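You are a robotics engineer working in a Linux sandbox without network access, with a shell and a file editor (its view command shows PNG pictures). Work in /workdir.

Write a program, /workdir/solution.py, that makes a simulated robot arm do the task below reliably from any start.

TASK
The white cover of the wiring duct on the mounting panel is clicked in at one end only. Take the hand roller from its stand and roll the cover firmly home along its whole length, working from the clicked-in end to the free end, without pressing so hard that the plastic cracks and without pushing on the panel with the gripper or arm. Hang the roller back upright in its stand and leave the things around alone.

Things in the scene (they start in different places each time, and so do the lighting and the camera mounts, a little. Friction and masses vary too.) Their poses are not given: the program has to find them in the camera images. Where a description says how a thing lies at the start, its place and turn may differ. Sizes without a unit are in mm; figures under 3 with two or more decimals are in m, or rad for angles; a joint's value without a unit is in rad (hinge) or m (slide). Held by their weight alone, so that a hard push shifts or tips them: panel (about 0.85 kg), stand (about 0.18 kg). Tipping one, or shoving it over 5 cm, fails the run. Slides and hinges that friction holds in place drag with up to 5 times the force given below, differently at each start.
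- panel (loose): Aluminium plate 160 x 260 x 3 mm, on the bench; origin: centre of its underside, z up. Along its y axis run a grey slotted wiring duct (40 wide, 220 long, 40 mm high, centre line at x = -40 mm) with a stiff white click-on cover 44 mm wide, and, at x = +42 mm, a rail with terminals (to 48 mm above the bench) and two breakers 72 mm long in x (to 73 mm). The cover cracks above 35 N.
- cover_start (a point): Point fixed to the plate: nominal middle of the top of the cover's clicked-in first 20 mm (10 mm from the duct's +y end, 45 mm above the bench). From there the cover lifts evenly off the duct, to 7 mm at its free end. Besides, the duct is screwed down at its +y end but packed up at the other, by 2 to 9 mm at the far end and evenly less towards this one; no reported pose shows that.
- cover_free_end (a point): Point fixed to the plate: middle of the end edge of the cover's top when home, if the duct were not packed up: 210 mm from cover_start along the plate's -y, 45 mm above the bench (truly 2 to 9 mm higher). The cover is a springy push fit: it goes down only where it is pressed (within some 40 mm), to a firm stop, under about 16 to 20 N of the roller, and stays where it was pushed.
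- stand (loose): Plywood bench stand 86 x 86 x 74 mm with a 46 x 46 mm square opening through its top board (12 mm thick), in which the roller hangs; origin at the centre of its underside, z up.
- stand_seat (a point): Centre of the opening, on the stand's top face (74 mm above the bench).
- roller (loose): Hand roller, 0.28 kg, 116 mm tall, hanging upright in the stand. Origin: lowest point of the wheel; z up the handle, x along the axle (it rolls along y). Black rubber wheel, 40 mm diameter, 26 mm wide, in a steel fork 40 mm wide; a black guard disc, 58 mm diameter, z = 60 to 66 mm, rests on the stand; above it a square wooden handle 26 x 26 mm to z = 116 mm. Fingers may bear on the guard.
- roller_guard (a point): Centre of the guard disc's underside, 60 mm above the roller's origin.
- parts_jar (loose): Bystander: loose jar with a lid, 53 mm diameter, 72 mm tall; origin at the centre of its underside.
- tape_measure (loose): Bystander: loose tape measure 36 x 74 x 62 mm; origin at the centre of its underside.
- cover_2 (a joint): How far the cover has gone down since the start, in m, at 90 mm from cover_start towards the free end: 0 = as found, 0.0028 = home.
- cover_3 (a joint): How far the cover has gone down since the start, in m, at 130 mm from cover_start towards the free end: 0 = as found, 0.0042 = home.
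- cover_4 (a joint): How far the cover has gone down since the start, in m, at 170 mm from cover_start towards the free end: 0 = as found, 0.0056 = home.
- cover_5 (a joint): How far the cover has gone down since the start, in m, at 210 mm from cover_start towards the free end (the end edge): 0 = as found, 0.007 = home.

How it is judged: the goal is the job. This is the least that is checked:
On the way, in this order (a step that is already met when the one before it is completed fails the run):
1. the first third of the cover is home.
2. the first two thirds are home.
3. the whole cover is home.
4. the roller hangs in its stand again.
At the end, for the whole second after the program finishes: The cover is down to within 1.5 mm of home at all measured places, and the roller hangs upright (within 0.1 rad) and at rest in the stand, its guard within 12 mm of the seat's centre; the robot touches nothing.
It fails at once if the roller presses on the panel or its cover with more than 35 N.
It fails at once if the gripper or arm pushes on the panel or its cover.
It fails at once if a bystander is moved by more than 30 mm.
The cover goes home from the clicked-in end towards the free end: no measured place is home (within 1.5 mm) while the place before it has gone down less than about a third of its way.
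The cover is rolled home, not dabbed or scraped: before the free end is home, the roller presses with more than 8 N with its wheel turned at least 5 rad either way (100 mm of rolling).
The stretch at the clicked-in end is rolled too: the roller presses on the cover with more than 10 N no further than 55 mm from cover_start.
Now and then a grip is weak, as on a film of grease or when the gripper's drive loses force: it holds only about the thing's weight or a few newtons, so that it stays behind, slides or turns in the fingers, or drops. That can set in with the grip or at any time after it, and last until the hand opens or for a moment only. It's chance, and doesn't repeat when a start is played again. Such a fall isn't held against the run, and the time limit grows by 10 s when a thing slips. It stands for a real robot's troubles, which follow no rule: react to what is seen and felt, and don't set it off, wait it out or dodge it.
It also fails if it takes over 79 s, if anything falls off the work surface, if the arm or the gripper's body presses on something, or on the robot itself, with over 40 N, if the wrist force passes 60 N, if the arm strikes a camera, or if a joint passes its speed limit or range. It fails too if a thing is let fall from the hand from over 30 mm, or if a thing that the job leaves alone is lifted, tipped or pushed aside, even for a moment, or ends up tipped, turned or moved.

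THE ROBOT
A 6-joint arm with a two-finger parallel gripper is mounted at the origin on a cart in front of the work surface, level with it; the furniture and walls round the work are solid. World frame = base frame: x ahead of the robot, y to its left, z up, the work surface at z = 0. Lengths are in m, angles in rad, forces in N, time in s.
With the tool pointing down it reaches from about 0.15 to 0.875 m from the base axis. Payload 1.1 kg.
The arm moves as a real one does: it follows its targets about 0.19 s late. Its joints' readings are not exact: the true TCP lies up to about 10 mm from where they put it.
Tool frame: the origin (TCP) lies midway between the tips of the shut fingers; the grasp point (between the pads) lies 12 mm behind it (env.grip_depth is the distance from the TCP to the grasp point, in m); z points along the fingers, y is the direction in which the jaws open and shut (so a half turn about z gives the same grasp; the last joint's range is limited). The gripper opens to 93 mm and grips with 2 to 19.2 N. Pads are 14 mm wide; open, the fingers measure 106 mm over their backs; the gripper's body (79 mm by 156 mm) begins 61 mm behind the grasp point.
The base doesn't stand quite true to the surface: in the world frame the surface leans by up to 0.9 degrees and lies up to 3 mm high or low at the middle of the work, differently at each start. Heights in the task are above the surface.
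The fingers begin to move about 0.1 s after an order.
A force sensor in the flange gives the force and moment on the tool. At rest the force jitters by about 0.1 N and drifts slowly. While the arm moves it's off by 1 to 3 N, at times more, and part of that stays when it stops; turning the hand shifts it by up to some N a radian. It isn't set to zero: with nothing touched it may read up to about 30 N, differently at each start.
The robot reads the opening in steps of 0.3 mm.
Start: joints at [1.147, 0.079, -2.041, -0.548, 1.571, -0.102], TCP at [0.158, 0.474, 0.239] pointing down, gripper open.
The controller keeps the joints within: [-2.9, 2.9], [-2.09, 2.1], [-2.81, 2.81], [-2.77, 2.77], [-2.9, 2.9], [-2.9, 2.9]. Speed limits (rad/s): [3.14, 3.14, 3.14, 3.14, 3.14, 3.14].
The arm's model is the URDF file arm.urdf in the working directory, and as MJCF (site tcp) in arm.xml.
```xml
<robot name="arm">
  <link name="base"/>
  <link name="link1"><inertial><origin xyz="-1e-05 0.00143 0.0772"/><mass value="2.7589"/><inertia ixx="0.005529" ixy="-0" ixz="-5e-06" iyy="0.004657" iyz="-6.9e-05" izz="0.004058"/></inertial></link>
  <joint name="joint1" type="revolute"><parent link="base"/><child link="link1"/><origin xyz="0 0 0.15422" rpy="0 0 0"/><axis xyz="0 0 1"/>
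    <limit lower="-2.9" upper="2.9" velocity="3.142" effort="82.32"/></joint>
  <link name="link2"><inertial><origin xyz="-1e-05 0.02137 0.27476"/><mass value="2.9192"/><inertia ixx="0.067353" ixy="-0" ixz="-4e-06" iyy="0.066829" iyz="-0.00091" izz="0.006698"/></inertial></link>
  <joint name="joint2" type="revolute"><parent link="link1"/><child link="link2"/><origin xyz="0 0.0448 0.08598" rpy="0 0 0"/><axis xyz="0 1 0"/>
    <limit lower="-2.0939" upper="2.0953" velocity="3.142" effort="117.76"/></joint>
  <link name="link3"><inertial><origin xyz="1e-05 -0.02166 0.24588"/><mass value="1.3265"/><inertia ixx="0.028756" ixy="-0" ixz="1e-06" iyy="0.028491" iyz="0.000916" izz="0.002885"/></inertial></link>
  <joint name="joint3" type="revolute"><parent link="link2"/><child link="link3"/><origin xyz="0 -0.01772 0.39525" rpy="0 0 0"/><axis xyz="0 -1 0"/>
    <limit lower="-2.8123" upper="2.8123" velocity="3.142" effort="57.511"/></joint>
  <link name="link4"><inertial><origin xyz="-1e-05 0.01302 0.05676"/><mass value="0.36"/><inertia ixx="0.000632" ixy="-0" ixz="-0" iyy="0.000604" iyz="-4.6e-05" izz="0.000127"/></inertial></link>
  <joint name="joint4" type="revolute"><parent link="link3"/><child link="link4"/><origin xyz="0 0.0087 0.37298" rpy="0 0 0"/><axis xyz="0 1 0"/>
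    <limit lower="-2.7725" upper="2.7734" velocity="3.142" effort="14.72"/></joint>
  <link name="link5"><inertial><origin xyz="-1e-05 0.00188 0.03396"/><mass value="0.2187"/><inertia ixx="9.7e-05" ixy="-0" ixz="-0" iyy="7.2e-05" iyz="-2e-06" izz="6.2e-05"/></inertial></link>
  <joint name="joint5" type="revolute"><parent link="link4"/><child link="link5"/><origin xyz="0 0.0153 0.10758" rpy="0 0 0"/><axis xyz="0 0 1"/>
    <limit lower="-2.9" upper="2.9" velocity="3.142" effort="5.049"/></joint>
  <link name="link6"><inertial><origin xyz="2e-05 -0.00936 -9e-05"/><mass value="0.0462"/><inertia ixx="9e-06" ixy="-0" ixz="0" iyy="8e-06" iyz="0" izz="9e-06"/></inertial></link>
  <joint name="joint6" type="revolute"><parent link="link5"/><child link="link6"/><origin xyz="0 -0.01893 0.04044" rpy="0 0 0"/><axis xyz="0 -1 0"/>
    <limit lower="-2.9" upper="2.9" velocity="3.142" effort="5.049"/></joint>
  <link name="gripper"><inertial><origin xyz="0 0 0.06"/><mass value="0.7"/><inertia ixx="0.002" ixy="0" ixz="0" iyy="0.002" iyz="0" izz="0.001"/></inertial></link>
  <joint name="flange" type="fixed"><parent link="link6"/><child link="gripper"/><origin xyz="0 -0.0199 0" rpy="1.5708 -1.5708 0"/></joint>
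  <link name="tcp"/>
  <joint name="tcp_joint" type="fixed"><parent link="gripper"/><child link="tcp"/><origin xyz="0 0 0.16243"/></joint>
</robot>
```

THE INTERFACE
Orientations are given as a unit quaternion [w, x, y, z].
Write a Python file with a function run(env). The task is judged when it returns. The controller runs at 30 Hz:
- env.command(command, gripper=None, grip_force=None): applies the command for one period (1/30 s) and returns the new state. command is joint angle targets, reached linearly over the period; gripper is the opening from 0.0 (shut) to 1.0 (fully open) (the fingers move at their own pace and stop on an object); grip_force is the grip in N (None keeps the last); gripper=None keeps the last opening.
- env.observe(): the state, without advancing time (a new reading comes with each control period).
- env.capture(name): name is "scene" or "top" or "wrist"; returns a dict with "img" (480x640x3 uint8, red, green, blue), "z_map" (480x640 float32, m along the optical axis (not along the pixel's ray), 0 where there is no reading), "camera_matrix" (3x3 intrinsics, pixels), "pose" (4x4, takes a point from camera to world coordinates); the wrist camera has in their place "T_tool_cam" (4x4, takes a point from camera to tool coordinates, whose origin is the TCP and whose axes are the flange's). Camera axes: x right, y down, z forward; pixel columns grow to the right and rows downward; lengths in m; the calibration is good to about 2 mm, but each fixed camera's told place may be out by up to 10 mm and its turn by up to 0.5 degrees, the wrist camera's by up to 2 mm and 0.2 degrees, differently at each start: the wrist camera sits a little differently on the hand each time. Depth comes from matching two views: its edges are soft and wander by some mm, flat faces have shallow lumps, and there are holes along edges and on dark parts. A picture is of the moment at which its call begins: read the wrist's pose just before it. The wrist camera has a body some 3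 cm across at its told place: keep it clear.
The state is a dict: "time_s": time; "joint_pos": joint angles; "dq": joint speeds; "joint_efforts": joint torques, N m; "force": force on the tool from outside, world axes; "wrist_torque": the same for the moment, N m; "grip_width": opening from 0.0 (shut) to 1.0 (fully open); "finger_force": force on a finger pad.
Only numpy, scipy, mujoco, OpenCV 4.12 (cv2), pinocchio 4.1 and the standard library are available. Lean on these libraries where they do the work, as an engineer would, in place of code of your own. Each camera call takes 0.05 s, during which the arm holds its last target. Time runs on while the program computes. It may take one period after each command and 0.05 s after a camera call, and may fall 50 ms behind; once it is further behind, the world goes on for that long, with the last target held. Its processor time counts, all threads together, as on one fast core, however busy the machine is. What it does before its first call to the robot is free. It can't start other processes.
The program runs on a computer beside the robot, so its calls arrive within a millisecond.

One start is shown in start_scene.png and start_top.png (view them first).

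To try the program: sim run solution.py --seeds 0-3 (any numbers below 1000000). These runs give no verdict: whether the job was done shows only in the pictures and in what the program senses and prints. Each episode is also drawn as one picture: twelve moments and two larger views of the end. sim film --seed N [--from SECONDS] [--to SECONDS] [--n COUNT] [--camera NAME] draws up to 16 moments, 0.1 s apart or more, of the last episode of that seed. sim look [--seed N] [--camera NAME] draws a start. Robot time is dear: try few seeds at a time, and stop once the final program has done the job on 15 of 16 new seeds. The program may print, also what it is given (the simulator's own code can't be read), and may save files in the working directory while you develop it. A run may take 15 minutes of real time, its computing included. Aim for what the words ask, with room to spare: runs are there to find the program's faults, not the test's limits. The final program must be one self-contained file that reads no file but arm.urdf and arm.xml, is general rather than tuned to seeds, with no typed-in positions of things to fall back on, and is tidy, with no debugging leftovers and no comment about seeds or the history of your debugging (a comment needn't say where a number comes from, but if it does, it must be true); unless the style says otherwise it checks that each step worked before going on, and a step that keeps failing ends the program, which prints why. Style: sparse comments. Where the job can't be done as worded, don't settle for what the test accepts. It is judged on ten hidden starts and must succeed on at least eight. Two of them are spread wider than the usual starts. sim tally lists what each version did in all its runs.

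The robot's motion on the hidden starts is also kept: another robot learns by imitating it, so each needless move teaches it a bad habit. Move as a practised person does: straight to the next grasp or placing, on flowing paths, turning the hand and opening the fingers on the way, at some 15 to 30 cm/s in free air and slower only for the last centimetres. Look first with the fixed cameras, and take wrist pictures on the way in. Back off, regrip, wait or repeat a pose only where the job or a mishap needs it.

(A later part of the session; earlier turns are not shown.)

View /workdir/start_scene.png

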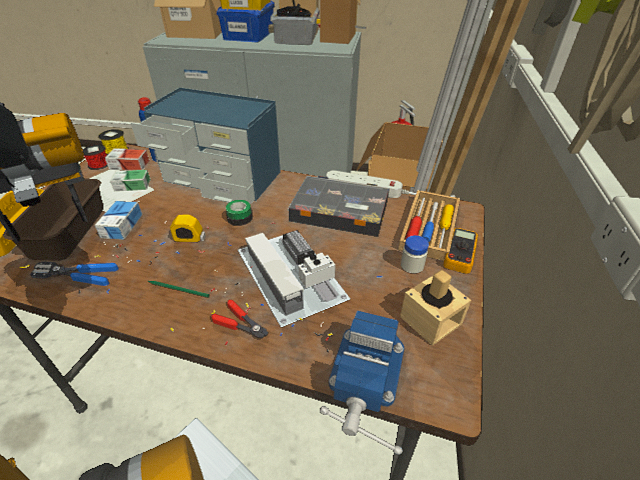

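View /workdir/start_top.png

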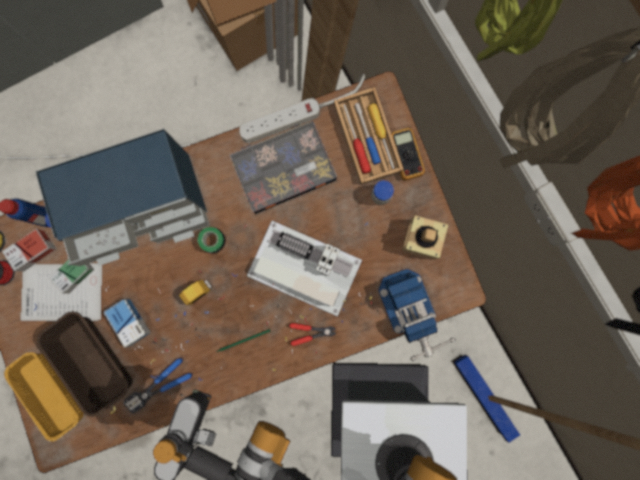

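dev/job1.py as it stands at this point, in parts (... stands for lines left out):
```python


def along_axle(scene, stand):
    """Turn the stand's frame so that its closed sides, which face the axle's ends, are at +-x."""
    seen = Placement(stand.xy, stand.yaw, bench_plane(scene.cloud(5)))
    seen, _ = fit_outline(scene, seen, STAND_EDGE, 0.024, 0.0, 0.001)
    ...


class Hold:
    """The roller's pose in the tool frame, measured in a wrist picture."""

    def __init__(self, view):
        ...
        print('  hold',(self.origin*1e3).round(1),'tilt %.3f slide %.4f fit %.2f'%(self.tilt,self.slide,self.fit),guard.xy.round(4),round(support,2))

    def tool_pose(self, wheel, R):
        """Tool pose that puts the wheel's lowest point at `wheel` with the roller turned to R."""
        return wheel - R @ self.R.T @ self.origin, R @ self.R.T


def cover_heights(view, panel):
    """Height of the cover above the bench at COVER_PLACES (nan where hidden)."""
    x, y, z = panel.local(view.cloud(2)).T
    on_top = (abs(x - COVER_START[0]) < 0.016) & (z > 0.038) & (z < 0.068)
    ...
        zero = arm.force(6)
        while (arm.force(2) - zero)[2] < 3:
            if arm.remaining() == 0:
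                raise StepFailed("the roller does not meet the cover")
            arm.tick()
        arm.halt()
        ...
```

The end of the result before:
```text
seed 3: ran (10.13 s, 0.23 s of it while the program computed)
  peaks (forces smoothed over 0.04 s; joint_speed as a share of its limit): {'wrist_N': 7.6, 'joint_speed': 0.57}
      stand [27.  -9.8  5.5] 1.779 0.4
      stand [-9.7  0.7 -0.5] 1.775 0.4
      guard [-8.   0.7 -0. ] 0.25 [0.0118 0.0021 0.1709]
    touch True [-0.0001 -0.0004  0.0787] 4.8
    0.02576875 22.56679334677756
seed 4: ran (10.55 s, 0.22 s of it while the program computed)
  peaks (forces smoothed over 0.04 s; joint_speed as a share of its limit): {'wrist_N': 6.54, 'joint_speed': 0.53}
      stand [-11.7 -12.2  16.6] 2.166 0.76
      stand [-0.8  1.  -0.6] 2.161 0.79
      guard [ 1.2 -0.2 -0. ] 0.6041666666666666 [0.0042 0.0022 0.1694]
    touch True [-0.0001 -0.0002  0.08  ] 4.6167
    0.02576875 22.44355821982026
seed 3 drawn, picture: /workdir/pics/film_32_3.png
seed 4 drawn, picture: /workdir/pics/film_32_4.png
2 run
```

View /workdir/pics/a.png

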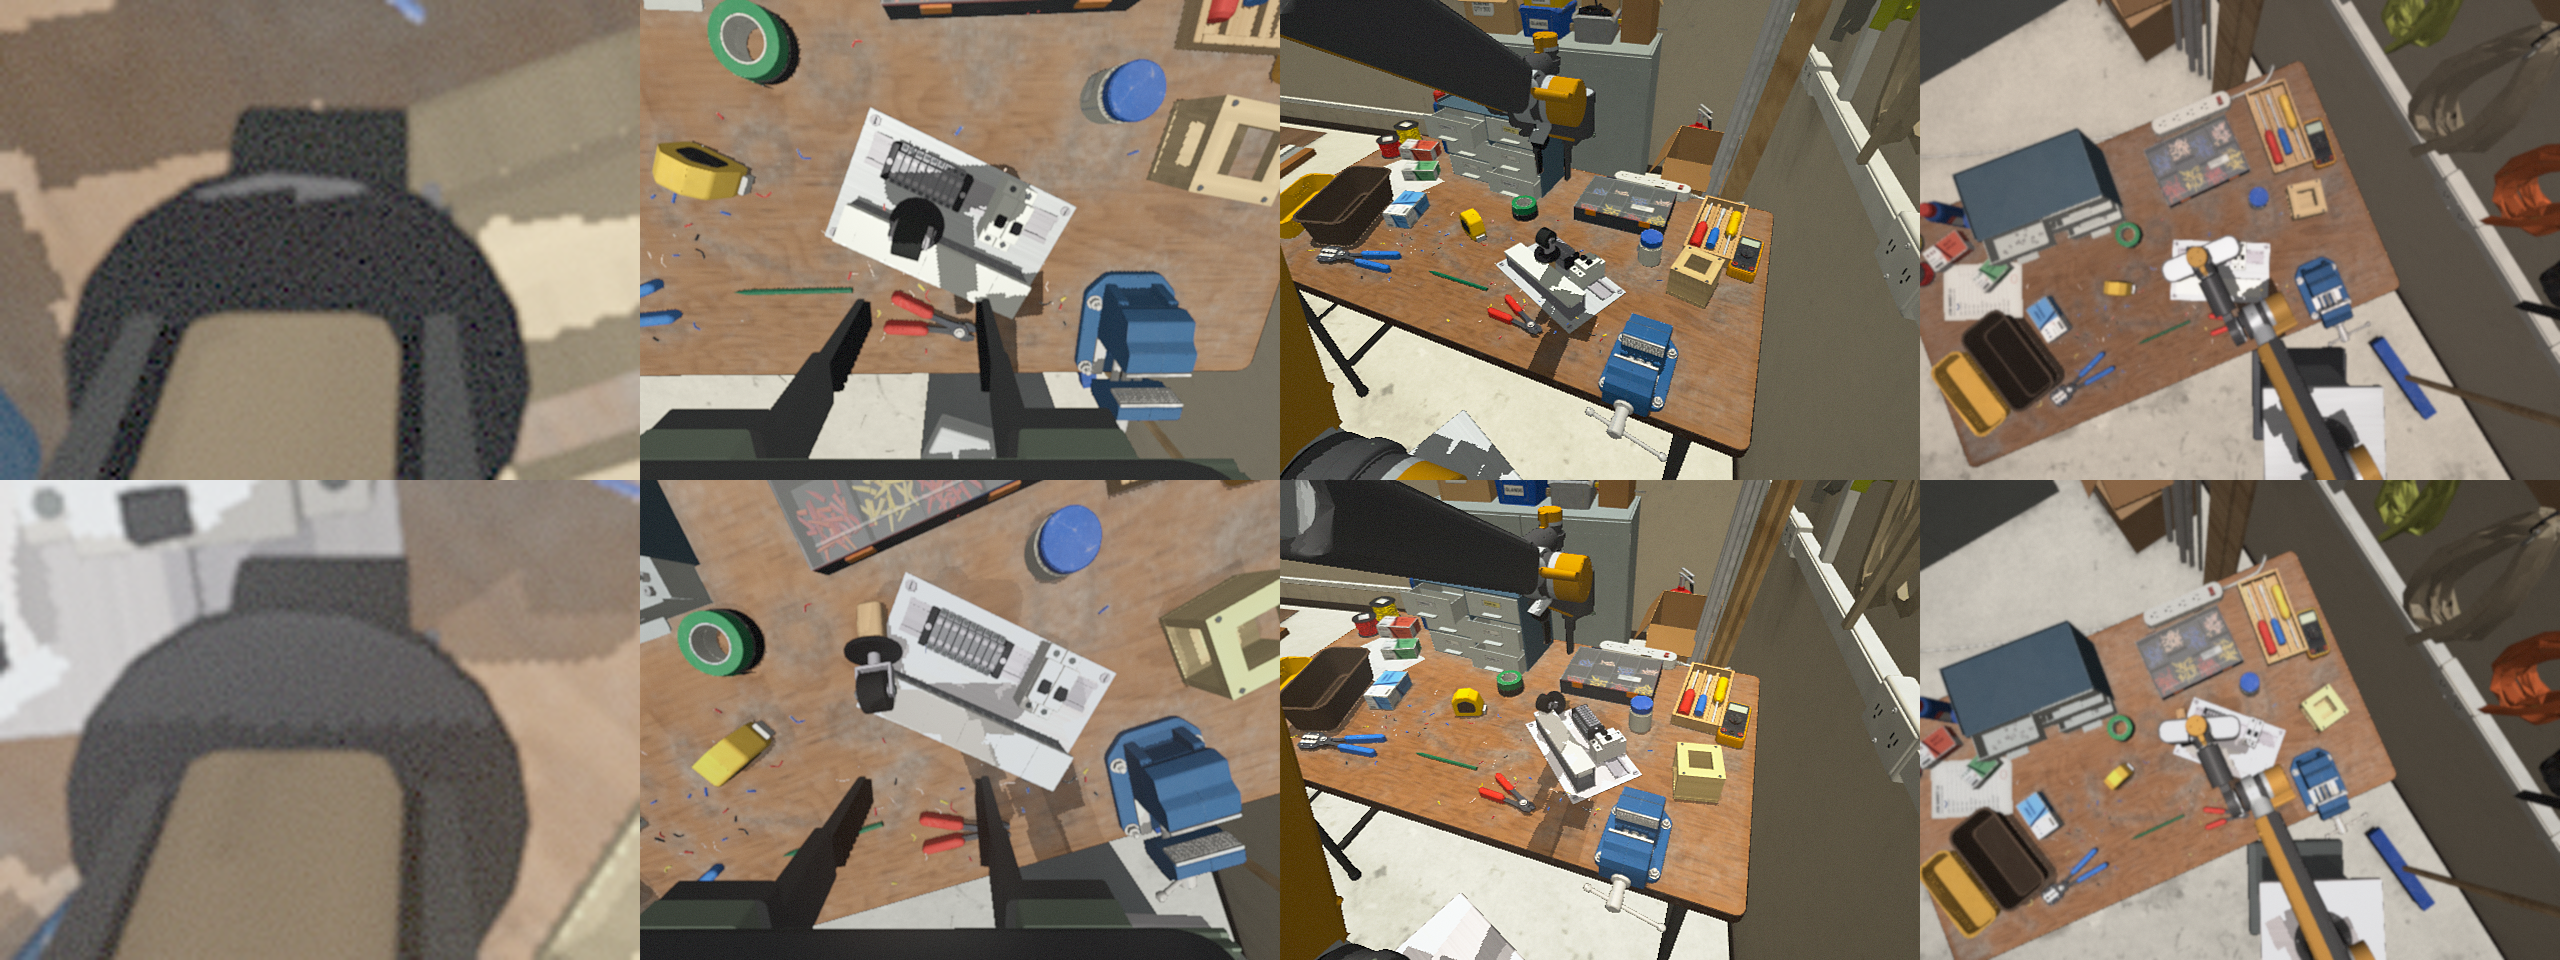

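```bash
cd /workdir; cat > solution.py <<'E'
"""Roll the wiring duct's cover home with the hand roller, then hang the roller back."""
import cv2
import mujoco
import numpy as np
from scipy.optimize import least_squares
from scipy.spatial.transform import Rotation

cv2.setNumThreads(1)

DT = 1 / 30
UP = np.array([0.0, 0.0, 1.0])
FLIP = np.diag([1.0, -1.0, -1.0])
TRIES = 4

JAW_SPAN = 0.093
FIRM_GRIP, WEAK_GRIP, LOOSE_GRIP = 19.2, 13.0, 2.0
JOINT_STIFFNESS = np.array([1150.0, 1600.0, 800.0, 370.0, 180.0, 140.0])

STAND_SIDE, STAND_TOP = 0.086, 0.074
GUARD_RADIUS, GUARD_THICK, GUARD_TOP = 0.029, 0.006, 0.066
HANDLE_SIDE, HANDLE_LENGTH = 0.026, 0.05
SEAT = STAND_TOP + GUARD_THICK
PLATE_SIZE, PLATE_TOP = (0.16, 0.26), 0.003
COVER_START, COVER_LENGTH, COVER_LIFT = np.array([-0.04, 0.10, 0.045]), 0.21, 0.007
COVER_PLACES = np.array([0.04, 0.08, 0.12, 0.16, 0.198])

PRESS, ROLL_SPEED = 25.0, 0.05

CELL = 0.005
GRID_ORIGIN, GRID_SHAPE = np.array([0.1, -0.7]), (160, 290)


class StepFailed(Exception):
    pass


class Dropped(Exception):
    pass


def wrap(angle, period):
    return (angle + period / 2) % period - period / 2


def unit(v):
    return v / np.linalg.norm(v)


def rotvec(R):
    return Rotation.from_matrix(R).as_rotvec()


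def turned(r):
    return Rotation.from_rotvec(r).as_matrix()


def transform(p, R):
    T = np.eye(4)
    T[:3, :3], T[:3, 3] = R, p
    return T


def box(x, y, w, l, cx=0.0, cy=0.0):
    return (abs(x - cx) < w / 2) & (abs(y - cy) < l / 2)


class Placement:
    """A thing's frame on the bench plane z = plane . (x, y, 1)."""

    def __init__(self, xy, yaw, plane):
        self.xy, self.yaw, self.plane = xy, yaw, plane
        z = unit(np.r_[-plane[:2], 1.0])
        y = unit(np.cross(z, [np.cos(yaw), np.sin(yaw), 0.0]))
        self.R = np.column_stack([np.cross(y, z), y, z])
        self.origin = np.r_[xy, xy @ plane[:2] + plane[2]]

    def point(self, local):
        return self.origin + np.asarray(local) @ self.R.T

    def local(self, points):
        return (points - self.origin) @ self.R

    def moved(self, dx=0.0, dy=0.0, dyaw=0.0, dz=0.0):
        return Placement(self.point([dx, dy, 0])[:2], self.yaw + dyaw, self.plane + dz * UP)


# ---------------------------------------------------------------- seeing


class View:
    def __init__(self, shot, pose):
        self.shot, self.pose = shot, pose
        self.focal, self.centre = np.diag(shot["camera_matrix"])[:2], shot["camera_matrix"][:2, 2]

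    def cloud(self, step):
        z = self.shot["z_map"][::step, ::step]
        v, u = np.nonzero(z > 0)
        rays = np.column_stack([(np.column_stack([u, v]) * step - self.centre) / self.focal, np.ones(len(u))])
        return rays * z[v, u, None] @ self.pose[:3, :3].T + self.pose[:3, 3]

    def colours(self, step):
        return self.shot["img"][::step, ::step][self.shot["z_map"][::step, ::step] > 0].astype(float)

    def sample(self, points):
        """For a 2-d array of points: colour, and how far behind them the seen surface lies."""
        c = (points - self.pose[:3, 3]) @ self.pose[:3, :3]
        uv = (c[..., :2] / c[..., 2:] * self.focal + self.centre).astype(np.float32)
        colour = cv2.remap(self.shot["img"], uv, None, cv2.INTER_LINEAR, borderMode=cv2.BORDER_REPLICATE)
        depth = cv2.remap(self.shot["z_map"], uv, None, cv2.INTER_NEAREST, borderValue=1e-3)
        return colour.astype(np.float32), np.where(depth > 0, depth - c[..., 2], np.nan)


def bench_plane(points):
    reach = np.hypot(points[:, 0], points[:, 1])
    points = points[(abs(points[:, 2]) < 0.035) & (reach > 0.3) & (reach < 0.9)]
    if len(points) < 100:
        raise StepFailed("the bench is not in view")
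    A = np.column_stack([points[:, :2], np.ones(len(points))])
    plane = np.median(points[:, 2]) * UP
    for tolerance in (0.015, 0.008, 0.005, 0.003):
        near = abs(A @ plane - points[:, 2]) < tolerance
        plane = np.linalg.lstsq(A[near], points[near, 2], rcond=None)[0]
    return plane


def height_above(plane, points):
    return points[:, 2] - points[:, :2] @ plane[:2] - plane[2]


def cells(xy):
    return tuple(np.clip(np.round((xy - GRID_ORIGIN) / CELL), 0, np.array(GRID_SHAPE) - 1).astype(int).T)


def height_map(points, plane):
    height = height_above(plane, points)
    keep = height > -0.03
    index = np.ravel_multi_index(cells(points[keep, :2]), GRID_SHAPE)
    total, count = (np.bincount(index, w, np.prod(GRID_SHAPE)).reshape(GRID_SHAPE).astype(np.float32)
                    for w in (np.clip(height[keep], 0, 0.16), None))
    around = cv2.blur(total, (3, 3)) / np.maximum(cv2.blur(count, (3, 3)), 1e-3)
    return np.where(count > 0, total / np.maximum(count, 1), around)


def panel_relief(x, y):
    duct = 0.048 * box(x, y, 0.044, 0.22, -0.04)
    terminals = 0.042 * box(x, y, 0.045, 0.09, 0.042, 0.045)
    breakers = 0.062 * box(x, y, 0.072, 0.036, 0.042, -0.048)
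    return PLATE_TOP + duct + terminals + breakers, box(x, y, *PLATE_SIZE)


def stand_relief(x, y):
    handle = HANDLE_LENGTH * box(x, y, HANDLE_SIDE, HANDLE_SIDE)
    return STAND_TOP * box(x, y, STAND_SIDE, STAND_SIDE) + handle, box(x, y, 0.116, 0.116)


def match_relief(heights, plane, relief, radius, yaws):
    half = int(radius / CELL)
    x, y = np.mgrid[-half:half + 1, -half:half + 1] * CELL
    fits = []
    for yaw in yaws:
        shape, mask = relief(x * np.cos(yaw) + y * np.sin(yaw), y * np.cos(yaw) - x * np.sin(yaw))
        shape = cv2.GaussianBlur(shape.astype(np.float32), (3, 3), 0)
        errors = cv2.matchTemplate(heights, shape, cv2.TM_SQDIFF, mask=mask.astype(np.float32))
        error, _, (j, i), _ = cv2.minMaxLoc(errors)
        fits.append((error / mask.sum(), i + half, j + half, yaw))
    error, i, j, yaw = min(fits)
    return Placement(GRID_ORIGIN + np.array([i, j]) * CELL, yaw, plane), np.sqrt(error)


def rectangle(w, l, z, step):
    points, normals = [], []
    for nx, ny, half, span in ((1, 0, w / 2, l), (-1, 0, w / 2, l), (0, 1, l / 2, w), (0, -1, l / 2, w)):
        for t in np.linspace(-0.45, 0.45, int(span / step)) * span:
            points.append((nx * half - ny * t, ny * half + nx * t, z))
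            normals.append((nx, ny, 0.0))
    return np.array(points), np.array(normals)


def circle(radius, z):
    a = np.linspace(0, 2 * np.pi, 48, endpoint=False)
    normals = np.column_stack([np.cos(a), np.sin(a), 0 * a])
    return radius * normals + z * UP, normals


PLATE_EDGE = rectangle(*PLATE_SIZE, PLATE_TOP, 0.01)
PLATE_EDGE_CLEAR_OF_DUCT = tuple(a[PLATE_EDGE[0][:, 0] > -0.015] for a in PLATE_EDGE)
STAND_EDGE = rectangle(STAND_SIDE, STAND_SIDE, STAND_TOP, 0.005)
GUARD_EDGE = circle(GUARD_RADIUS, SEAT - 0.001)


def edge_strength(view, place, outline, offsets, sign):
    points, normals = outline
    colour, behind = view.sample(place.point(points[:, None] + offsets[:, None] * normals[:, None]))
    level = np.log(colour + 12)
    strength = np.zeros(level.shape[:2], np.float32)
    strength[:, 1:-1] = np.maximum(sign * (level[:, :-2] - level[:, 2:]), 0).mean(2)
    visible = cv2.dilate((behind < -0.022).astype(np.uint8), np.ones((1, 7), np.uint8)) == 0
    return cv2.GaussianBlur(strength, (5, 1), 0) * visible, visible


def fit_outline(view, place, outline, reach, turn, res, sign=1):
    """Slide and turn an outline onto the picture's edges (sign 1: brighter inside).

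    Returns the new placement and the share of the visible outline that found an edge."""
    points, normals = outline
    A = np.column_stack([normals[:, :2], np.cross(points, normals)[:, 2]])
    rows, lever = np.arange(len(A)), abs(A[:, 2]).max()

    half = int((1.42 * reach + turn * lever) / res) + 3
    strength, _ = edge_strength(view, place, outline, np.arange(-half, half + 1) * res, sign)
    votes = cv2.GaussianBlur(np.minimum(strength / 0.1, 1), (5, 1), 0)
    slides = np.arange(-reach, reach, 2 * res)
    count = int(turn * lever / (3 * res))
    turns = np.arange(-count, count + 1) * turn / max(count, 1)
    trials = np.stack(np.meshgrid(slides, slides, turns), -1).reshape(-1, 3)
    index = (trials @ A.T / res + half + 0.5 + rows * votes.shape[1]).astype(np.int32)
    place = place.moved(*trials[votes.ravel()[index].sum(1).argmax()])

    strength, visible = edge_strength(view, place, outline, np.arange(-8, 9) * res, sign)
    k = strength[:, 3:-3].argmax(1) + 3
    a, b, c = strength[rows, k - 1], strength[rows, k], strength[rows, k + 1]
    found = (b > 0.04) & (b >= a) & (b >= c)
    miss = (k - 8 + 0.5 * (a - c) / np.minimum(a - 2 * b + c, -1e-6)) * res * found
    x = np.zeros(3)
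    for _ in range(6):
        w = found / (1 + ((miss - A @ x) / res) ** 2)
        x = np.linalg.solve(A.T @ (w[:, None] * A) + np.diag([1e-2, 1e-2, 1e-6]), A.T @ (w * miss))
    agreeing = np.sum(found & (abs(miss - A @ x) < 2 * res))
    return place.moved(*x), agreeing / max(visible[:, 8].sum(), 0.7 * len(A))


def find_things(top, scene):
    points = top.cloud(1)
    plane = bench_plane(points[::7])
    heights = height_map(points, plane)
    panel, panel_error = match_relief(heights, plane, panel_relief, 0.155, np.radians(np.arange(-180, 180, 6)))
    stand, stand_error = match_relief(heights, plane, stand_relief, 0.085, np.radians(np.arange(-45, 45, 9)))
    if panel_error > 0.016 or stand_error > 0.026:
        raise StepFailed("the top camera does not find the panel and the stand")
    panel, _ = fit_outline(top, panel, PLATE_EDGE, 0.012, 0.1, 0.001)
    stand, _ = fit_outline(top, stand, STAND_EDGE, 0.012, 0.25, 0.001)
    return heights, panel, along_axle(scene, stand)


def along_axle(scene, stand):
    """Turn the stand's frame so that its closed sides, which face the axle's ends, are at +-x."""
    seen = Placement(stand.xy, stand.yaw, bench_plane(scene.cloud(5)))
    seen, _ = fit_outline(scene, seen, STAND_EDGE, 0.024, 0.0, 0.001)
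    y, z = np.mgrid[-0.018:0.018:9j, 0.025:0.05:7j]
    side = np.dstack([np.full_like(y, STAND_SIDE / 2), y, z])
    sight = unit(scene.pose[:3, 3] - seen.origin)
    vote = 0.0
    for quarter in range(4):
        face = seen.moved(dyaw=quarter * np.pi / 2)
        _, behind = scene.sample(face.point(side))
        closed = np.sum(abs(behind) < 0.014) - np.sum(behind > 0.02)
        vote += (-1) ** quarter * closed * max(face.R[:, 0] @ sight, 0)
    return Placement(stand.xy, wrap(stand.yaw + (vote < 0) * np.pi / 2, np.pi), stand.plane)


def cover_heights(points, panel):
    """Height of the cover above the bench at COVER_PLACES (nan where hidden)."""
    x, y, z = panel.local(points).T
    on_top = (abs(x - COVER_START[0]) < 0.016) & (z > 0.038) & (z < 0.068)
    along, z = COVER_START[1] - y[on_top], z[on_top]
    patches = [z[abs(along - place) < 0.007] for place in COVER_PLACES]
    return np.array([np.median(p) if len(p) > 15 and np.std(p) < 0.002 else np.nan for p in patches])


def roller_hangs(view, stand):
    x, y, z = stand.local(view.cloud(2)).T
    top = box(x, y, 0.05, 0.05) & (abs(z - SEAT - HANDLE_LENGTH) < 0.003)
    return top.sum() > 30 and np.hypot(np.median(x[top]), np.median(y[top])) < 0.01


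def profile_distance(pose, xz):
    """Distance to the side profile (handle top, handle face, guard top) posed at x, z, tilt."""
    tilt = pose[..., 2, None]
    dx, dz = xz[:, 0] - pose[..., 0, None], xz[:, 1] - pose[..., 1, None]
    x, z = np.cos(tilt) * dx - np.sin(tilt) * dz, np.sin(tilt) * dx + np.cos(tilt) * dz
    half = HANDLE_SIDE / 2
    return np.minimum.reduce([np.hypot(x - np.clip(x, -half, half), z - HANDLE_LENGTH),
                              np.hypot(x - half, z - np.clip(z, 0, HANDLE_LENGTH)),
                              np.hypot(x - np.clip(x, half, GUARD_RADIUS), z)])


class Hold:
    """The roller's pose in the tool frame, measured in a wrist picture."""

    def __init__(self, view):
        camera = view.shot["T_tool_cam"]
        points = View(view.shot, camera).cloud(2) @ FLIP
        points = points[box(points[:, 0], points[:, 1], 0.11, 0.014) & (abs(points[:, 2] - 0.005) < 0.055)]
        if len(points) < 60:
            raise Dropped
        xz = points[np.linspace(0, len(points) - 1, 150).astype(int), ::2]
        pose = np.zeros(3)
        if np.percentile(profile_distance(pose, xz), 70) > 0.004:
            trials = np.mgrid[-0.032:0.033:0.004, -0.044:0.005:0.004, -0.9:0.91:0.1].reshape(3, -1).T
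            pose = trials[np.minimum(profile_distance(trials, xz[::4]), 0.006).sum(1).argmin()]
        for scale in (0.003, 0.0007):
            pose = least_squares(profile_distance, pose, args=(xz,), loss="cauchy", f_scale=scale,
                                 x_scale=[1, 1, 30], max_nfev=12).x
        self.clear = np.mean(profile_distance(pose, xz) < 0.0015) > 0.55
        self.offset, self.slide, self.tilt = pose[0], -pose[1], pose[2]
        self.R = FLIP @ turned([0, self.tilt, 0])
        self.origin = FLIP @ [pose[0], 0, pose[1]] - GUARD_TOP * self.R[:, 2]

        view = View(view.shot, np.linalg.inv(transform(self.origin, self.R)) @ camera)
        seated = Placement(np.zeros(2), 0.0, (GUARD_TOP - SEAT) * UP)
        guard, support = fit_outline(view, seated, GUARD_EDGE, 0.004, 0, 0.0005, -1)
        side = guard.xy[1] if support > 0.35 else 0.0
        self.origin = self.origin + side * self.R[:, 1]

        # Just past the guard the camera sees either the steel fork or, held crosswise, the black tread.
        y, z = np.mgrid[-0.004:0.004:5j, 0.014:0.034:9j]
        colour, _ = view.sample(np.dstack([np.full_like(y, 0.018), y + side, z]))
        beside, _ = view.sample(np.dstack([np.full_like(y, 0.015), 0.3 * y + side + 0.0105, 0.3 * z + 0.014]))
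        self.fork_contrast = np.percentile(colour.mean(2), 75) / (np.median(beside) + 1)

    def tool_pose(self, wheel, R):
        """Tool pose that puts the wheel's lowest point at `wheel` with the roller turned to R."""
        return wheel - R @ self.R.T @ self.origin, R @ self.R.T


def roller_distances(points):
    """Distances from points in the roller's frame to its handle and to its other parts."""
    def solid(*excess):
        excess = np.array(excess)
        return np.linalg.norm(np.maximum(excess, 0), axis=0) + np.minimum(excess.max(0), 0)

    x, y, z = points.T
    radial, half = np.hypot(x, y), HANDLE_SIDE / 2
    handle = solid(abs(x) - half, abs(y) - half, abs(z - GUARD_TOP - HANDLE_LENGTH / 2) - HANDLE_LENGTH / 2)
    guard = solid(radial - GUARD_RADIUS, abs(z - GUARD_TOP + GUARD_THICK / 2) - GUARD_THICK / 2)
    wheel = solid(np.hypot(y, z - 0.02) - 0.02, abs(x) - 0.013)
    fork = solid(abs(x) - 0.018, abs(y) - 0.007, abs(z - 0.031) - 0.017)
    stem = solid(radial - 0.006, abs(z - 0.054) - 0.006)
    return handle, np.minimum.reduce([guard, wheel, fork, stem])


def fit_loose_roller(points, colours):
    """Pose (origin, R) of the roller among points that stand out from the first height map, or None."""
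    red, green, blue = colours.T + 1
    wooden = (blue < 0.78 * red) & (blue > 0.4 * red) & (green > 0.72 * red) & (red > 50)
    black = colours.max(1) < 60
    if wooden.sum() < 25 or black.sum() < 25:
        return None
    some = points[black][::1 + black.sum() // 200]
    crowd = np.linalg.norm(some[:, None] - some, axis=2) < 0.04
    near = np.linalg.norm(points - some[crowd.sum(1).argmax()], axis=1) < 0.11
    if np.sum(wooden & near) < 25:
        return None
    handle, rest = np.median(points[wooden & near], axis=0), points[black & near].mean(0)
    pick = np.flatnonzero(near)[::1 + near.sum() // 300]
    points, wooden = points[pick], wooden[pick]

    def distance(pose):
        return np.where(wooden, *roller_distances((points - pose[:3]) @ turned(pose[3:])))

    axis = unit(handle - rest)
    upright = Rotation.align_vectors([axis], [UP])[0].as_matrix()
    origin = handle - 0.01 * UP - (GUARD_TOP + HANDLE_LENGTH / 2) * axis
    fits = []
    for spin in np.arange(4) * np.pi / 4:
        pose = np.r_[origin, rotvec(upright @ turned(spin * UP))]
        for scale in (0.008, 0.0015):
            fit = least_squares(distance, pose, loss="cauchy", f_scale=scale, x_scale=[1] * 3 + [30] * 3, max_nfev=25)
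            pose = fit.x
        fits.append(fit)
    best = min(fits, key=lambda f: f.cost)
    return (best.x[:3], turned(best.x[3:])) if np.mean(abs(best.fun) < 0.003) > 0.5 else None


def handle_grasp(origin, R, points, facing):
    """Tool pose for pinching the end of a fallen roller's handle clear of everything else, or None."""
    others = points[np.minimum(*roller_distances((points - origin) @ R)) > 0.006]
    others = others[np.linalg.norm(others - origin, axis=1) < 0.3]
    across = np.cross(UP, R[:, 2]) if abs(R[2, 2]) < 0.9 else R[:, 1] * [1, 1, 0]
    across = unit(across) * np.sign(np.cross(across, -UP) @ facing)
    for lean in (0.0, 0.3, -0.3, 0.55, -0.55):
        tool = np.column_stack([np.cross(across, -UP), across, -UP]) @ turned([0, lean, 0])
        for along in (0.1, 0.09):
            p = origin + along * R[:, 2] + 0.007 * tool[:, 2]
            x, y, z = ((others - p) @ tool).T
            fingers = box(x, y, 0.02, 0.062) & (z < 0.002)
            knuckles = box(x, y, 0.036, 0.11) & (z < -0.035)
            body = box(x, y, 0.09, 0.166) & (z < -0.066)
            camera = box(x, y, 0.05, 0.06, 0.082, 0.018) & (z < -0.115)
            if tool[:, 2] @ R[:, 2] < 0.6 and np.sum(fingers | knuckles | body | camera) < 8:
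                return p, tool
    return None


# ---------------------------------------------------------------- moving


def ease(u, ramp):
    """Share of a move done at time share u: cosine ramps either side of a steady speed."""
    u = min(max(u, 0.0), 1.0)
    if u > 0.5:
        return 1 - ease(1 - u, ramp)
    if u < ramp:
        return (u - ramp / np.pi * np.sin(np.pi * u / ramp)) / (2 - 2 * ramp)
    return (u - ramp / 2) / (1 - ramp)


class Arm:
    """Tool motion as a sum of smooth strokes; overlapping them rounds the corners."""

    def __init__(self, env):
        self.env = env
        self.model = mujoco.MjModel.from_xml_path("arm.xml")
        self.data = mujoco.MjData(self.model)
        self.state = env.observe()
        self.q = self.state["joint_pos"].copy()
        self.p, self.R = self.forward(self.q)
        self.strokes = []
        self.clock = self.owed = 0.0
        self.opening, self.grip = JAW_SPAN, FIRM_GRIP
        self.holding, self.weak_ticks = False, 0
        self.load = np.zeros(6)
        self.forces = [self.state["force"]]

    def forward(self, q):
        self.data.qpos[:] = q
        mujoco.mj_kinematics(self.model, self.data)
        return self.data.site_xpos[0].copy(), self.data.site_xmat[0].reshape(3, 3).copy()

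    def jacobian(self, q):
        J = np.zeros((6, 6))
        self.forward(q)
        mujoco.mj_comPos(self.model, self.data)
        mujoco.mj_jacSite(self.model, self.data, J[:3], J[3:], 0)
        return J

    def inverse(self, p, R):
        q = self.q
        for _ in range(20):
            p_now, R_now = self.forward(q)
            error = np.r_[p - p_now, rotvec(R @ R_now.T)]
            if abs(error).max() < 1e-5:
                return q
            J = self.jacobian(q)
            q = q + np.clip(np.linalg.solve(J.T @ J + 1e-5 * np.eye(6), J.T @ error), -0.4, 0.4)
            q = np.clip(q, *(self.model.jnt_range * 0.98).T)
        raise StepFailed("a pose is out of the arm's reach")

    def tool(self):
        return self.forward(self.state["joint_pos"])

    def force(self, ticks):
        return np.mean(self.forces[-ticks:], axis=0)

    def width(self):
        return self.state["grip_width"] * JAW_SPAN

    def grip_weak(self):
        return self.weak_ticks >= 3

    def target(self, when):
        p, R = self.p, self.R
        for shift, turn, start, duration, ramp in self.strokes:
            share = ease((when - start) / duration, ramp)
            p, R = p + share * shift, turned(share * turn) @ R
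        return p, R

    def goal(self):
        return self.target(np.inf)

    def remaining(self):
        return max([start + duration - self.clock for _, _, start, duration, _ in self.strokes] + [0.0])

    def stroke(self, p=None, R=None, speed=0.26, ramp=0.45, overlap=np.inf, duration=None):
        """Add a move to (p, R) that begins `overlap` seconds before the moves so far end."""
        p_end, R_end = self.goal()
        shift = np.zeros(3) if p is None else p - p_end
        turn = np.zeros(3) if R is None else rotvec(R @ R_end.T)
        if duration is None:
            duration = max(np.linalg.norm(shift) / speed, np.linalg.norm(turn) / 1.2, ramp) + ramp
        start = self.clock + max(self.remaining() - overlap, 0.0)
        self.strokes.append((shift, turn, start, duration, min(ramp / duration, 0.5)))

    def halt(self):
        self.p, self.R = self.target(self.clock)
        self.strokes = []

    def tick(self):
        # Time lost to a picture is made up over the next ticks, so the pace stays even.
        extra = min(self.owed, DT / 2)
        self.clock += DT + extra
        if self.remaining() == 0:
            self.halt()
        self.q = self.q + np.clip(self.inverse(*self.target(self.clock)) - self.q, -2.5 * DT, 2.5 * DT)
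        # The joints give under the expected load; aiming past that keeps the tool square.
        give = self.jacobian(self.q).T @ self.load / JOINT_STIFFNESS
        before = self.state["time_s"]
        self.state = self.env.command(self.q - give, self.opening / JAW_SPAN, self.grip)
        self.owed = np.clip(self.owed - extra + self.state["time_s"] - before - DT, 0, 0.08)
        self.forces.append(self.state["force"])
        self.weak_ticks = self.weak_ticks + 1 if self.state["finger_force"] < WEAK_GRIP else 0
        if self.holding and self.width() < 0.7 * HANDLE_SIDE:
            raise Dropped

    def run(self, leave=0.0):
        while self.remaining() > leave:
            self.tick()

    def wait(self, seconds):
        for _ in range(round(seconds / DT)):
            self.tick()

    def feel(self, limit, zero, leave=None):
        """Run the strokes until something pushes up by `limit`; then stop there and return True."""
        if leave is None:
            self.stroke(duration=0.25, overlap=0)
        while self.remaining() > (leave or 0):
            self.tick()
            if (self.force(2) - zero)[2] > limit:
                self.halt()
                self.p = np.r_[self.p[:2], self.tool()[0][2]]
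                return True
        return False

    def look(self, camera="wrist"):
        tool = transform(*self.forward(self.env.observe()["joint_pos"]))
        shot = self.env.capture(camera)
        return View(shot, tool @ shot["T_tool_cam"] if camera == "wrist" else shot["pose"])


# ---------------------------------------------------------------- the job


class Job:
    def __init__(self, env):
        self.arm = Arm(env)
        self.heights, self.panel, self.stand = find_things(self.arm.look("top"), self.arm.look("scene"))
        self.mapped_panel = self.panel
        self.heights[np.linalg.norm(self.cell_centres() - self.stand.xy, axis=2) < 0.035] = STAND_TOP
        self.hold = None
        self.zero = None
        self.home = None
        self.lowest = np.full(len(COVER_PLACES), np.inf)

    def run(self):
        lost = False
        for _ in range(TRIES):
            try:
                if lost:
                    self.retrieve_roller()
                    lost = False
                if not self.cover_home():
                    self.take_roller()
                    self.roll_cover()
                    self.hang_roller()
                if self.cover_home():
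                    return
            except Dropped:
                print("The roller slipped out of the hand.")
                lost = True
        raise StepFailed("the roller keeps slipping" if lost else "the cover does not go home")

    @staticmethod
    def cell_centres():
        return GRID_ORIGIN + np.moveaxis(np.indices(GRID_SHAPE), 0, -1) * CELL

    def carrying_height(self, a, b):
        way, offsets = b[:2] - a[:2], self.cell_centres() - a[:2]
        share = np.clip(offsets @ way / (way @ way + 1e-9), 0, 1)
        near = np.linalg.norm(offsets - share[..., None] * way, axis=2) < 0.05
        return np.max(self.heights[near], initial=STAND_TOP) + 0.022

    def wheel(self):
        p, R = self.arm.tool()
        return p + R @ self.hold.origin

    def cover_home(self):
        return self.home is not None and bool(np.all(self.lowest < self.home(COVER_PLACES) + 0.001))

    def see_stand(self, view, reach):
        points = view.cloud(4)
        stand = Placement(self.stand.xy, self.stand.yaw, bench_plane(points))
        stand, support = fit_outline(view, stand, STAND_EDGE, reach, 0.12, 0.0005)
        x, y, z = stand.local(points).T
        board = box(x, y, 0.076, 0.076) & (np.hypot(x, y) > 0.033) & (abs(z - STAND_TOP) < 0.005)
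        if support < 0.6 or board.sum() < 20:
            return False
        self.stand = stand.moved(dz=np.median(z[board]) - STAND_TOP)
        return True

    def see_panel(self, view, reach):
        points = view.cloud(2)
        panel = Placement(self.panel.xy, self.panel.yaw, bench_plane(points[::7]))
        fitted, support = fit_outline(view, panel, PLATE_EDGE_CLEAR_OF_DUCT, reach, 0.05, 0.0007)
        if support > 0.7:
            self.panel = panel = fitted
        self.lowest = np.fmin(self.lowest, cover_heights(points, panel))
        return support > 0.7

    def insist(self, see, view, reach, name):
        """Use the picture taken on the way; if it fails, stop and search a wider area."""
        if not see(view, reach):
            self.arm.run()
            view = self.arm.look()
            if not see(view, 0.035):
                raise StepFailed(f"the wrist camera does not find the {name}")
        return view

    def look_with_roller(self):
        view = self.arm.look()
        self.hold = Hold(view)
        return view

    def move_wheel(self, place, local, **timing):
        self.arm.stroke(*self.hold.tool_pose(place.point(local), place.R), **timing)

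    def head_for(self, place, xy):
        """Start carrying the roller to above a spot, rising first if need be."""
        p, R = self.arm.goal()
        wheel = p + R @ self.hold.origin
        level = self.carrying_height(wheel, place.point(np.r_[xy, 0]))
        lack = level - place.local(wheel)[2]
        if lack > 0.008:
            self.arm.stroke(p + lack * UP, speed=0.15)
        self.move_wheel(place, np.r_[xy, level], overlap=0.3)
        return level

    def creep(self, depth, limit):
        """Close the last few millimetres slowly, until the touch is felt."""
        arm = self.arm
        arm.stroke(arm.goal()[0] - depth * UP, speed=0.013, ramp=0.2, overlap=0.2)
        arm.wait(0.35)
        self.zero = arm.force(6)
        return arm.feel(limit, self.zero)

    def close_hand(self):
        arm = self.arm
        arm.opening, arm.grip = 0.0, FIRM_GRIP
        arm.wait(0.3)
        arm.holding = True

    def renew_grip(self):
        """Open a little and shut again while the fingertips pin the guard down."""
        print("Weak grip: gripping again.")
        self.arm.opening = HANDLE_SIDE + 0.01
        self.arm.wait(0.3)
        self.close_hand()

    def push_hand_onto_guard(self):
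        """With the roller supported, slide the fingers back down the handle and renew the grip."""
        arm = self.arm
        arm.grip = LOOSE_GRIP
        arm.stroke(arm.goal()[0] - (max(self.hold.slide, 0) + 0.012) * UP, speed=0.025, ramp=0.2)
        arm.wait(0.15)
        if not arm.feel(9.0, self.zero):
            raise StepFailed("the fingers do not find the guard")
        self.renew_grip()

    def lift_roller(self, rise):
        """Start lifting, and regrip until the roller is seen to come along."""
        arm = self.arm
        for _ in range(TRIES):
            base = arm.tool()[0][2]
            down = arm.goal()[0]
            if arm.grip_weak():
                self.renew_grip()
                continue
            arm.stroke(down + rise * self.stand.R[:, 2], speed=0.15, ramp=0.55)
            while arm.tool()[0][2] < base + 0.008 and arm.remaining() > 0 and not arm.grip_weak():
                arm.tick()
            self.look_with_roller()
            if self.hold.slide < 0.005 and not arm.grip_weak():
                return
            arm.halt()
            arm.stroke(np.r_[down[:2], base - 0.003], speed=0.04, ramp=0.25)
            arm.wait(0.3)
            arm.feel(6.0, self.zero)
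            self.look_with_roller()
            self.push_hand_onto_guard()
        raise StepFailed("the grip stays too weak to lift the roller")

    def take_roller(self):
        arm = self.arm
        above = (SEAT + 0.095) * UP
        arm.opening = 0.055
        arm.stroke(self.stand.point(above), self.stand.R @ FLIP, speed=0.28, ramp=0.6)
        arm.run(leave=0.4)
        self.insist(self.see_stand, arm.look(), 0.028, "stand")
        arm.stroke(self.stand.point(above), self.stand.R @ FLIP, duration=0.5)
        arm.stroke(self.stand.point((SEAT + 0.005) * UP), speed=0.15, ramp=0.55, overlap=0.35)
        arm.run(leave=0.8)
        view = arm.look()
        self.see_stand(view, 0.01)
        guard, support = fit_outline(view, self.stand, GUARD_EDGE, 0.007, 0, 0.0005, -1)
        arm.stroke((guard if support > 0.4 else self.stand).point((SEAT + 0.005) * UP), self.stand.R @ FLIP,
                   duration=0.45)
        bumped = arm.feel(8.0, arm.force(8), leave=0.3)
        arm.opening = HANDLE_SIDE + 0.009
        if bumped or not self.creep(0.014, 2.5):
            raise StepFailed("the fingers do not come down on the guard")
        self.close_hand()
        self.lift_roller(self.carrying_height(self.stand.origin, self.panel.point(COVER_START)) + GUARD_TOP - SEAT)

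    def roll_cover(self):
        """Roll until the cover is seen home; ends with the roller on its way to the stand."""
        for press in (PRESS, PRESS + 2):
            if not self.land_on_cover():
                self.head_for(self.stand, [0, 0])
                return
            self.roll_along(press)
            wheel = self.wheel()
            self.lift_roller(self.carrying_height(wheel, self.stand.origin) - self.panel.local(wheel)[2])
            self.head_for(self.stand, [0, 0])
            self.arm.wait(0.4)
            while not self.cover_home() and self.arm.remaining() > 0.25:
                self.arm.wait(0.25)
                self.see_panel(self.arm.look(), 0.008)
            if self.cover_home():
                return
            print("The cover is not yet seen home.")

    def land_on_cover(self):
        """Set the wheel on the clicked-in end; False if the roller must first be taken anew."""
        arm = self.arm
        start = COVER_START + [0, -0.004, 0]
        level = self.head_for(self.panel, start[:2])
        arm.run(leave=0.9)
        view = self.look_with_roller()
        hold = self.hold
        if not hold.clear or abs(hold.tilt) > 0.15 or abs(hold.offset) > 0.008:
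            print("The roller has turned in the fingers.")
            return False
        if hold.fork_contrast < 1.3:
            print("The roller is held crosswise.")
            self.axle_yaw = True
            return False
        self.insist(self.see_panel, view, 0.028, "panel")
        self.move_wheel(self.panel, np.r_[start[:2], level], duration=0.7)
        self.move_wheel(self.panel, start + 0.007 * UP, speed=0.12, overlap=0.45)
        arm.run(leave=0.45)
        self.see_panel(self.look_with_roller(), 0.008)
        if self.home is None:
            self.predict_home()
        self.move_wheel(self.panel, start + 0.007 * UP, duration=0.4)
        self.zero = arm.force(12)
        if not (arm.feel(7.0, self.zero, leave=0.15) or self.creep(0.018, 3.0)):
            raise StepFailed("the roller does not meet the cover")
        lag = self.panel.local(arm.tool()[0])[2] - COVER_START[2] - GUARD_TOP
        if arm.grip_weak() or max(lag, self.hold.slide) > 0.005:
            self.look_with_roller()
            self.push_hand_onto_guard()
            self.look_with_roller()
        return True

    def predict_home(self):
        seen = np.isfinite(self.lowest)
        if seen.sum() < 3:
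            raise StepFailed("the cover is not in view")
        lifts = COVER_LIFT * np.arange(1, len(COVER_PLACES) + 1) / len(COVER_PLACES)
        self.home = np.poly1d(np.polyfit(COVER_PLACES[seen], (self.lowest - lifts)[seen], 1))

    def press_with(self, start, end, seconds):
        """Ramp the expected upward force on the wheel."""
        arm, normal = self.arm, self.panel.R[:, 2]
        for u in np.linspace(0, 1, round(seconds / DT)):
            push = (start + (end - start) * ease(u, 0.4)) * normal
            arm.load = np.r_[push, np.cross(arm.R @ self.hold.origin, push)]
            arm.tick()

    def roll_along(self, press):
        """Roll to the free end's edge at a steady force, steering along the cover's middle."""
        arm, hold, slope = self.arm, self.hold, self.home.coeffs[0]
        self.press_with(0.2 * press, press, 0.43)
        aim, heading = arm.p + arm.R @ hold.origin, self.panel.yaw
        speed = last_error = elapsed = dwell = 0.0
        next_look, regrips = 0.06, 0
        while dwell < 0.35:
            side, _, normal = (arm.force(2) - self.zero) @ self.panel.R
            x, y, _ = self.panel.local(self.wheel()) - COVER_START
            left = COVER_LENGTH + self.panel.local(aim)[1] - COVER_START[1]
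            if abs(x) > 0.016 or elapsed > 15:
                raise StepFailed("the wheel does not run along the cover")

            wanted = min(ROLL_SPEED, np.sqrt(2 * 0.07 * max(left - 0.0005, 0)))
            if arm.grip_weak() and regrips < TRIES:
                wanted = 0.0
                if speed == 0:
                    self.renew_grip()
                    regrips += 1
            speed = np.clip(wanted, speed - 0.3 * DT, speed + 0.09 * DT)
            error = (press - normal) * min(elapsed / 0.4, 1)
            sink = np.clip(0.00075 * error + 0.00005 * (error - last_error) / DT, -0.03, 0.012)
            last_error = error
            # The wheel cannot slip sideways, so the hand yields to it and corrects by steering.
            heading += 2.5 * DT * (self.panel.yaw + np.clip(-x / 0.1, -0.08, 0.08) - heading)
            frame = Placement(self.panel.xy, heading, self.panel.plane).R
            aim = aim + frame @ [0.0006 * side, -speed, slope * speed - sink] * DT
            arm.p, arm.R = hold.tool_pose(aim, frame)
            arm.tick()

            if -y > next_look:
                next_look += 0.055
                self.see_panel(self.look_with_roller(), 0.007)
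            elapsed += DT
            dwell += DT * (left < 0.001)
        self.press_with(press, 0.0, 0.27)

    def hang_roller(self):
        """Lower the roller, which is on its way to above the stand, into the opening and let go."""
        arm = self.arm
        hover, rest = (STAND_TOP + 0.009) * UP, (SEAT - GUARD_TOP) * UP
        for _ in range(TRIES):
            self.move_wheel(self.stand, hover, speed=0.1, overlap=0.3)
            arm.run(leave=0.4)
            self.insist(self.see_stand, self.look_with_roller(), 0.012, "stand")
            self.move_wheel(self.stand, hover, duration=0.35)
            self.move_wheel(self.stand, rest + 0.004 * UP, speed=0.055, ramp=0.5, overlap=0.3)
            arm.wait(0.2)
            if not arm.feel(5.0, arm.force(6), leave=0.2):
                self.creep(0.01, 4.0)
            if self.stand.local(self.wheel())[2] > rest[2] + 0.003:
                self.look_with_roller()
            if self.stand.local(self.wheel())[2] < rest[2] + 0.004:
                break
            print("The roller caught on the stand: lifting it clear.")
            arm.stroke(arm.goal()[0] + (hover[2] + 0.01 - self.stand.local(self.wheel())[2]) * UP, speed=0.1)
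        else:
            raise StepFailed("the roller does not go into the stand")
        arm.holding, arm.opening = False, 0.05
        arm.wait(0.13)
        arm.stroke(arm.goal()[0] + 0.085 * self.stand.R[:, 2], speed=0.18)
        arm.run()
        view = arm.look()
        self.see_stand(view, 0.01)
        if not roller_hangs(view, self.stand):
            raise Dropped

    def retrieve_roller(self):
        pass


def run(env):
    try:
        Job(env).run()
        print("The cover is home and the roller hangs in its stand.")
    except StepFailed as failure:
        print(f"Stopped: {failure}.")
E
cat > dev/dbg.py <<'E'

def _wrap(cls,name,after):
    f=getattr(cls,name)
    def g(self,*a,**k):
        r=f(self,*a,**k); after(self,r,a); return r
    setattr(cls,name,g)
_T=lambda j:'%5.2f'%j.arm.state['time_s']
if globals().get('VERB',0):
    _wrap(Job,'look_with_roller',lambda j,r,a:print(_T(j),'hold',(j.hold.origin*1e3).round(1),'tilt %.3f clear %d fork %.2f'%(j.hold.tilt,j.hold.clear,j.hold.fork_contrast)))
    _wrap(Job,'see_panel',lambda j,r,a:print(_T(j),'panel',r,(j.panel.xy*1e3).round(1),'%.3f'%j.panel.yaw,None if j.home is None else ((j.lowest-j.home(COVER_PLACES))*1e3).round(1)))
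    _wrap(Job,'see_stand',lambda j,r,a:print(_T(j),'stand',r,(j.stand.xy*1e3).round(1),'%.3f'%j.stand.yaw))
_ra=Job.roll_along
def _roll(j,p):
    n=len(j.arm.forces);y0=j.panel.yaw;xy=j.panel.xy;fk=j.hold.fork_contrast
    pw=j.press_with
    def w(a,b,s):
        if b==0:
            F=(np.array(j.arm.forces[n:])-j.zero)@j.panel.R;F=(F[1:]+F[:-1])/2
            print(_T(j),'rolled',((j.panel.local(j.wheel())-COVER_START)*1e3).round(1),'min',F[30:].min(0).round(1),'max',F.max(0).round(1),'end',F[-1].round(1),'panel moved',((j.panel.xy-xy)*1e3).round(1),'%.3f'%(j.panel.yaw-y0),'fork %.1f'%fk)
        pw(a,b,s)
    j.press_with=w;_ra(j,p);j.press_with=pw
Job.roll_along=_roll
_wrap(Job,'hang_roller',lambda j,r,a:print(_T(j),'hung; cover',None if j.home is None else ((j.lowest-j.home(COVER_PLACES))*1e3).round(1)))
E
echo "VERB=1" > dev/verb.py
cd dev; cat > v7.py <<'E'
from show import *
from solution import *
for k in (0,1,2,3,4,5,6,7,8,9):
    o=[]
    for n,s,c in load(k)['shots'][4:]:
        if n=='wrist' and abs(s['grip_width']*93-26)<2: o.append(Hold(View(c,None)).fork_contrast)
    print(k,np.array(o))
E
python3 v7.py; cd ..; dev/go.sh solution.py 6-7 "dev/verb.py dev/dbg.py"
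```

```text
0 [3.99 4.03 4.03 3.56]
1 [2.43 2.63 2.31 2.12 2.5  2.09]
2 [4.74 4.93 4.93 4.83 4.72 4.9 ]
3 [0.99]
4 [0.95]
5 [4.57 4.85 4.87 5.7  4.52 4.39]
6 [4.58 4.61 4.92 4.27 4.4  4.08]
7 [3.96 4.57 4.45 5.08 4.55 3.86]
8 [5.44 5.31 4.78 4.78 5.   4.57]
9 [1.35 1.5  1.34 1.26 1.45 1.45]
seed 6: ran (22.16 s, 0.19 s of it while the program computed)
  peaks (forces smoothed over 0.04 s; joint_speed as a share of its limit): {'wrist_N': 26.66, 'joint_speed': 0.21}
     2.89 stand True [584.1 -73. ] 0.332
     3.41 stand True [583.4 -73.4] 0.333
     5.66 hold [ 0.4  1.8 64.2] tilt -0.003 clear 1 fork 2.65
     7.24 hold [-0.3  1.9 64.2] tilt 0.004 clear 1 fork 4.51
     7.24 panel True [495.  258.3] 0.370 None
     8.12 hold [ 0.1  1.7 64.2] tilt -0.002 clear 1 fork 4.30
     8.12 panel True [494.6 260.9] 0.371 None
    11.38 hold [-0.5  1.7 64. ] tilt 0.008 clear 1 fork 5.04
    11.38 panel True [494.7 260.2] 0.371 [1.1 3.1 4.3 5.6 6.9]
    12.59 hold [-0.4  1.7 64.1] tilt 0.004 clear 1 fork 4.57
    12.59 panel True [495.6 259. ] 0.375 [0.2 3.1 4.3 5.2 6.9]
    13.74 hold [-1.3  1.8 64. ] tilt 0.015 clear 1 fork 4.78
    13.74 panel True [495.7 258.1] 0.376 [-0.1 -0.2 -0.1  5.2  5.6]
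    14.89 rolled [  -6.9 -206.8    8.7] min [-5.5  1.3 23.1] max [ 0.4  8.1 27.7] end [-1.1  2.  23.3] panel moved [ 1.1 -2.9] 0.004 fork 4.3
    15.66 hold [-0.3  1.8 64.2] tilt 0.005 clear 1 fork 4.54
    16.38 panel True [495.7 257.6] 0.375 [-0.2 -0.2 -0.2 -0.1  0.1]
    17.52 hold [-0.8  1.8 64.2] tilt 0.009 clear 1 fork 4.29
    17.52 stand True [583.9 -73.8] 0.333
    20.81 stand True [583.5 -73.7] 0.338
    20.81 hung; cover [-0.2 -0.2 -0.2 -0.1  0.1]
    The cover is home and the roller hangs in its stand.
seed 7: ran (21.98 s, 0.2 s of it while the program computed)
  peaks (forces smoothed over 0.04 s; joint_speed as a share of its limit): {'wrist_N': 25.26, 'joint_speed': 0.21}
     2.67 stand True [585.8  21. ] 0.557
     3.18 stand True [585.4  20.2] 0.562
     5.40 hold [-0.2  0.5 65. ] tilt 0.003 clear 1 fork 1.95
     6.98 hold [ 0.2  0.9 64.8] tilt -0.003 clear 1 fork 4.92
     6.98 panel True [476.6 341.4] 0.397 None
     7.87 hold [-0.3  0.9 65. ] tilt 0.004 clear 1 fork 4.52
     7.87 panel True [475.8 344.4] 0.396 None
    11.18 hold [-0.3  0.6 64.9] tilt 0.004 clear 1 fork 4.82
    11.18 panel True [476.  343.7] 0.397 [1.4 2.8 4.2 5.6 6.9]
    12.40 hold [-0.4  0.8 64.8] tilt 0.005 clear 1 fork 4.55
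    12.40 panel True [476.3 342.9] 0.397 [0.1 0.2 4.2 5.4 6.9]
    13.52 hold [-0.7  0.1 64.8] tilt 0.009 clear 1 fork 5.39
    13.52 panel True [476.5 341.9] 0.398 [-0.1 -0.   0.1  5.4  6.9]
    14.67 rolled [  -3.4 -205.3    3.3] min [-3.3  0.2 23.9] max [ 0.8  7.  28.1] end [-1.7  3.3 23.9] panel moved [ 0.7 -2.5] 0.001 fork 4.5
    15.43 hold [-0.6  0.9 65. ] tilt 0.007 clear 1 fork 5.25
    16.15 panel True [476.6 341.4] 0.397 [-0.1 -0.1  0.1  0.2  6.9]
    16.47 panel True [476.6 340.4] 0.397 [-0.1 -0.2 -0.  -0.1 -0.2]
    17.28 hold [-0.5  0.5 65.1] tilt 0.007 clear 1 fork 3.93
    17.28 stand True [585.7  20.3] 0.562
    20.63 stand True [585.4  20.2] 0.565
    20.63 hung; cover [-0.1 -0.2 -0.  -0.1 -0.2]
    The cover is home and the roller hangs in its stand.
seed 6 drawn, picture: /workdir/pics/film_34_6.png
seed 7 drawn, picture: /workdir/pics/film_34_7.png
2 run
```

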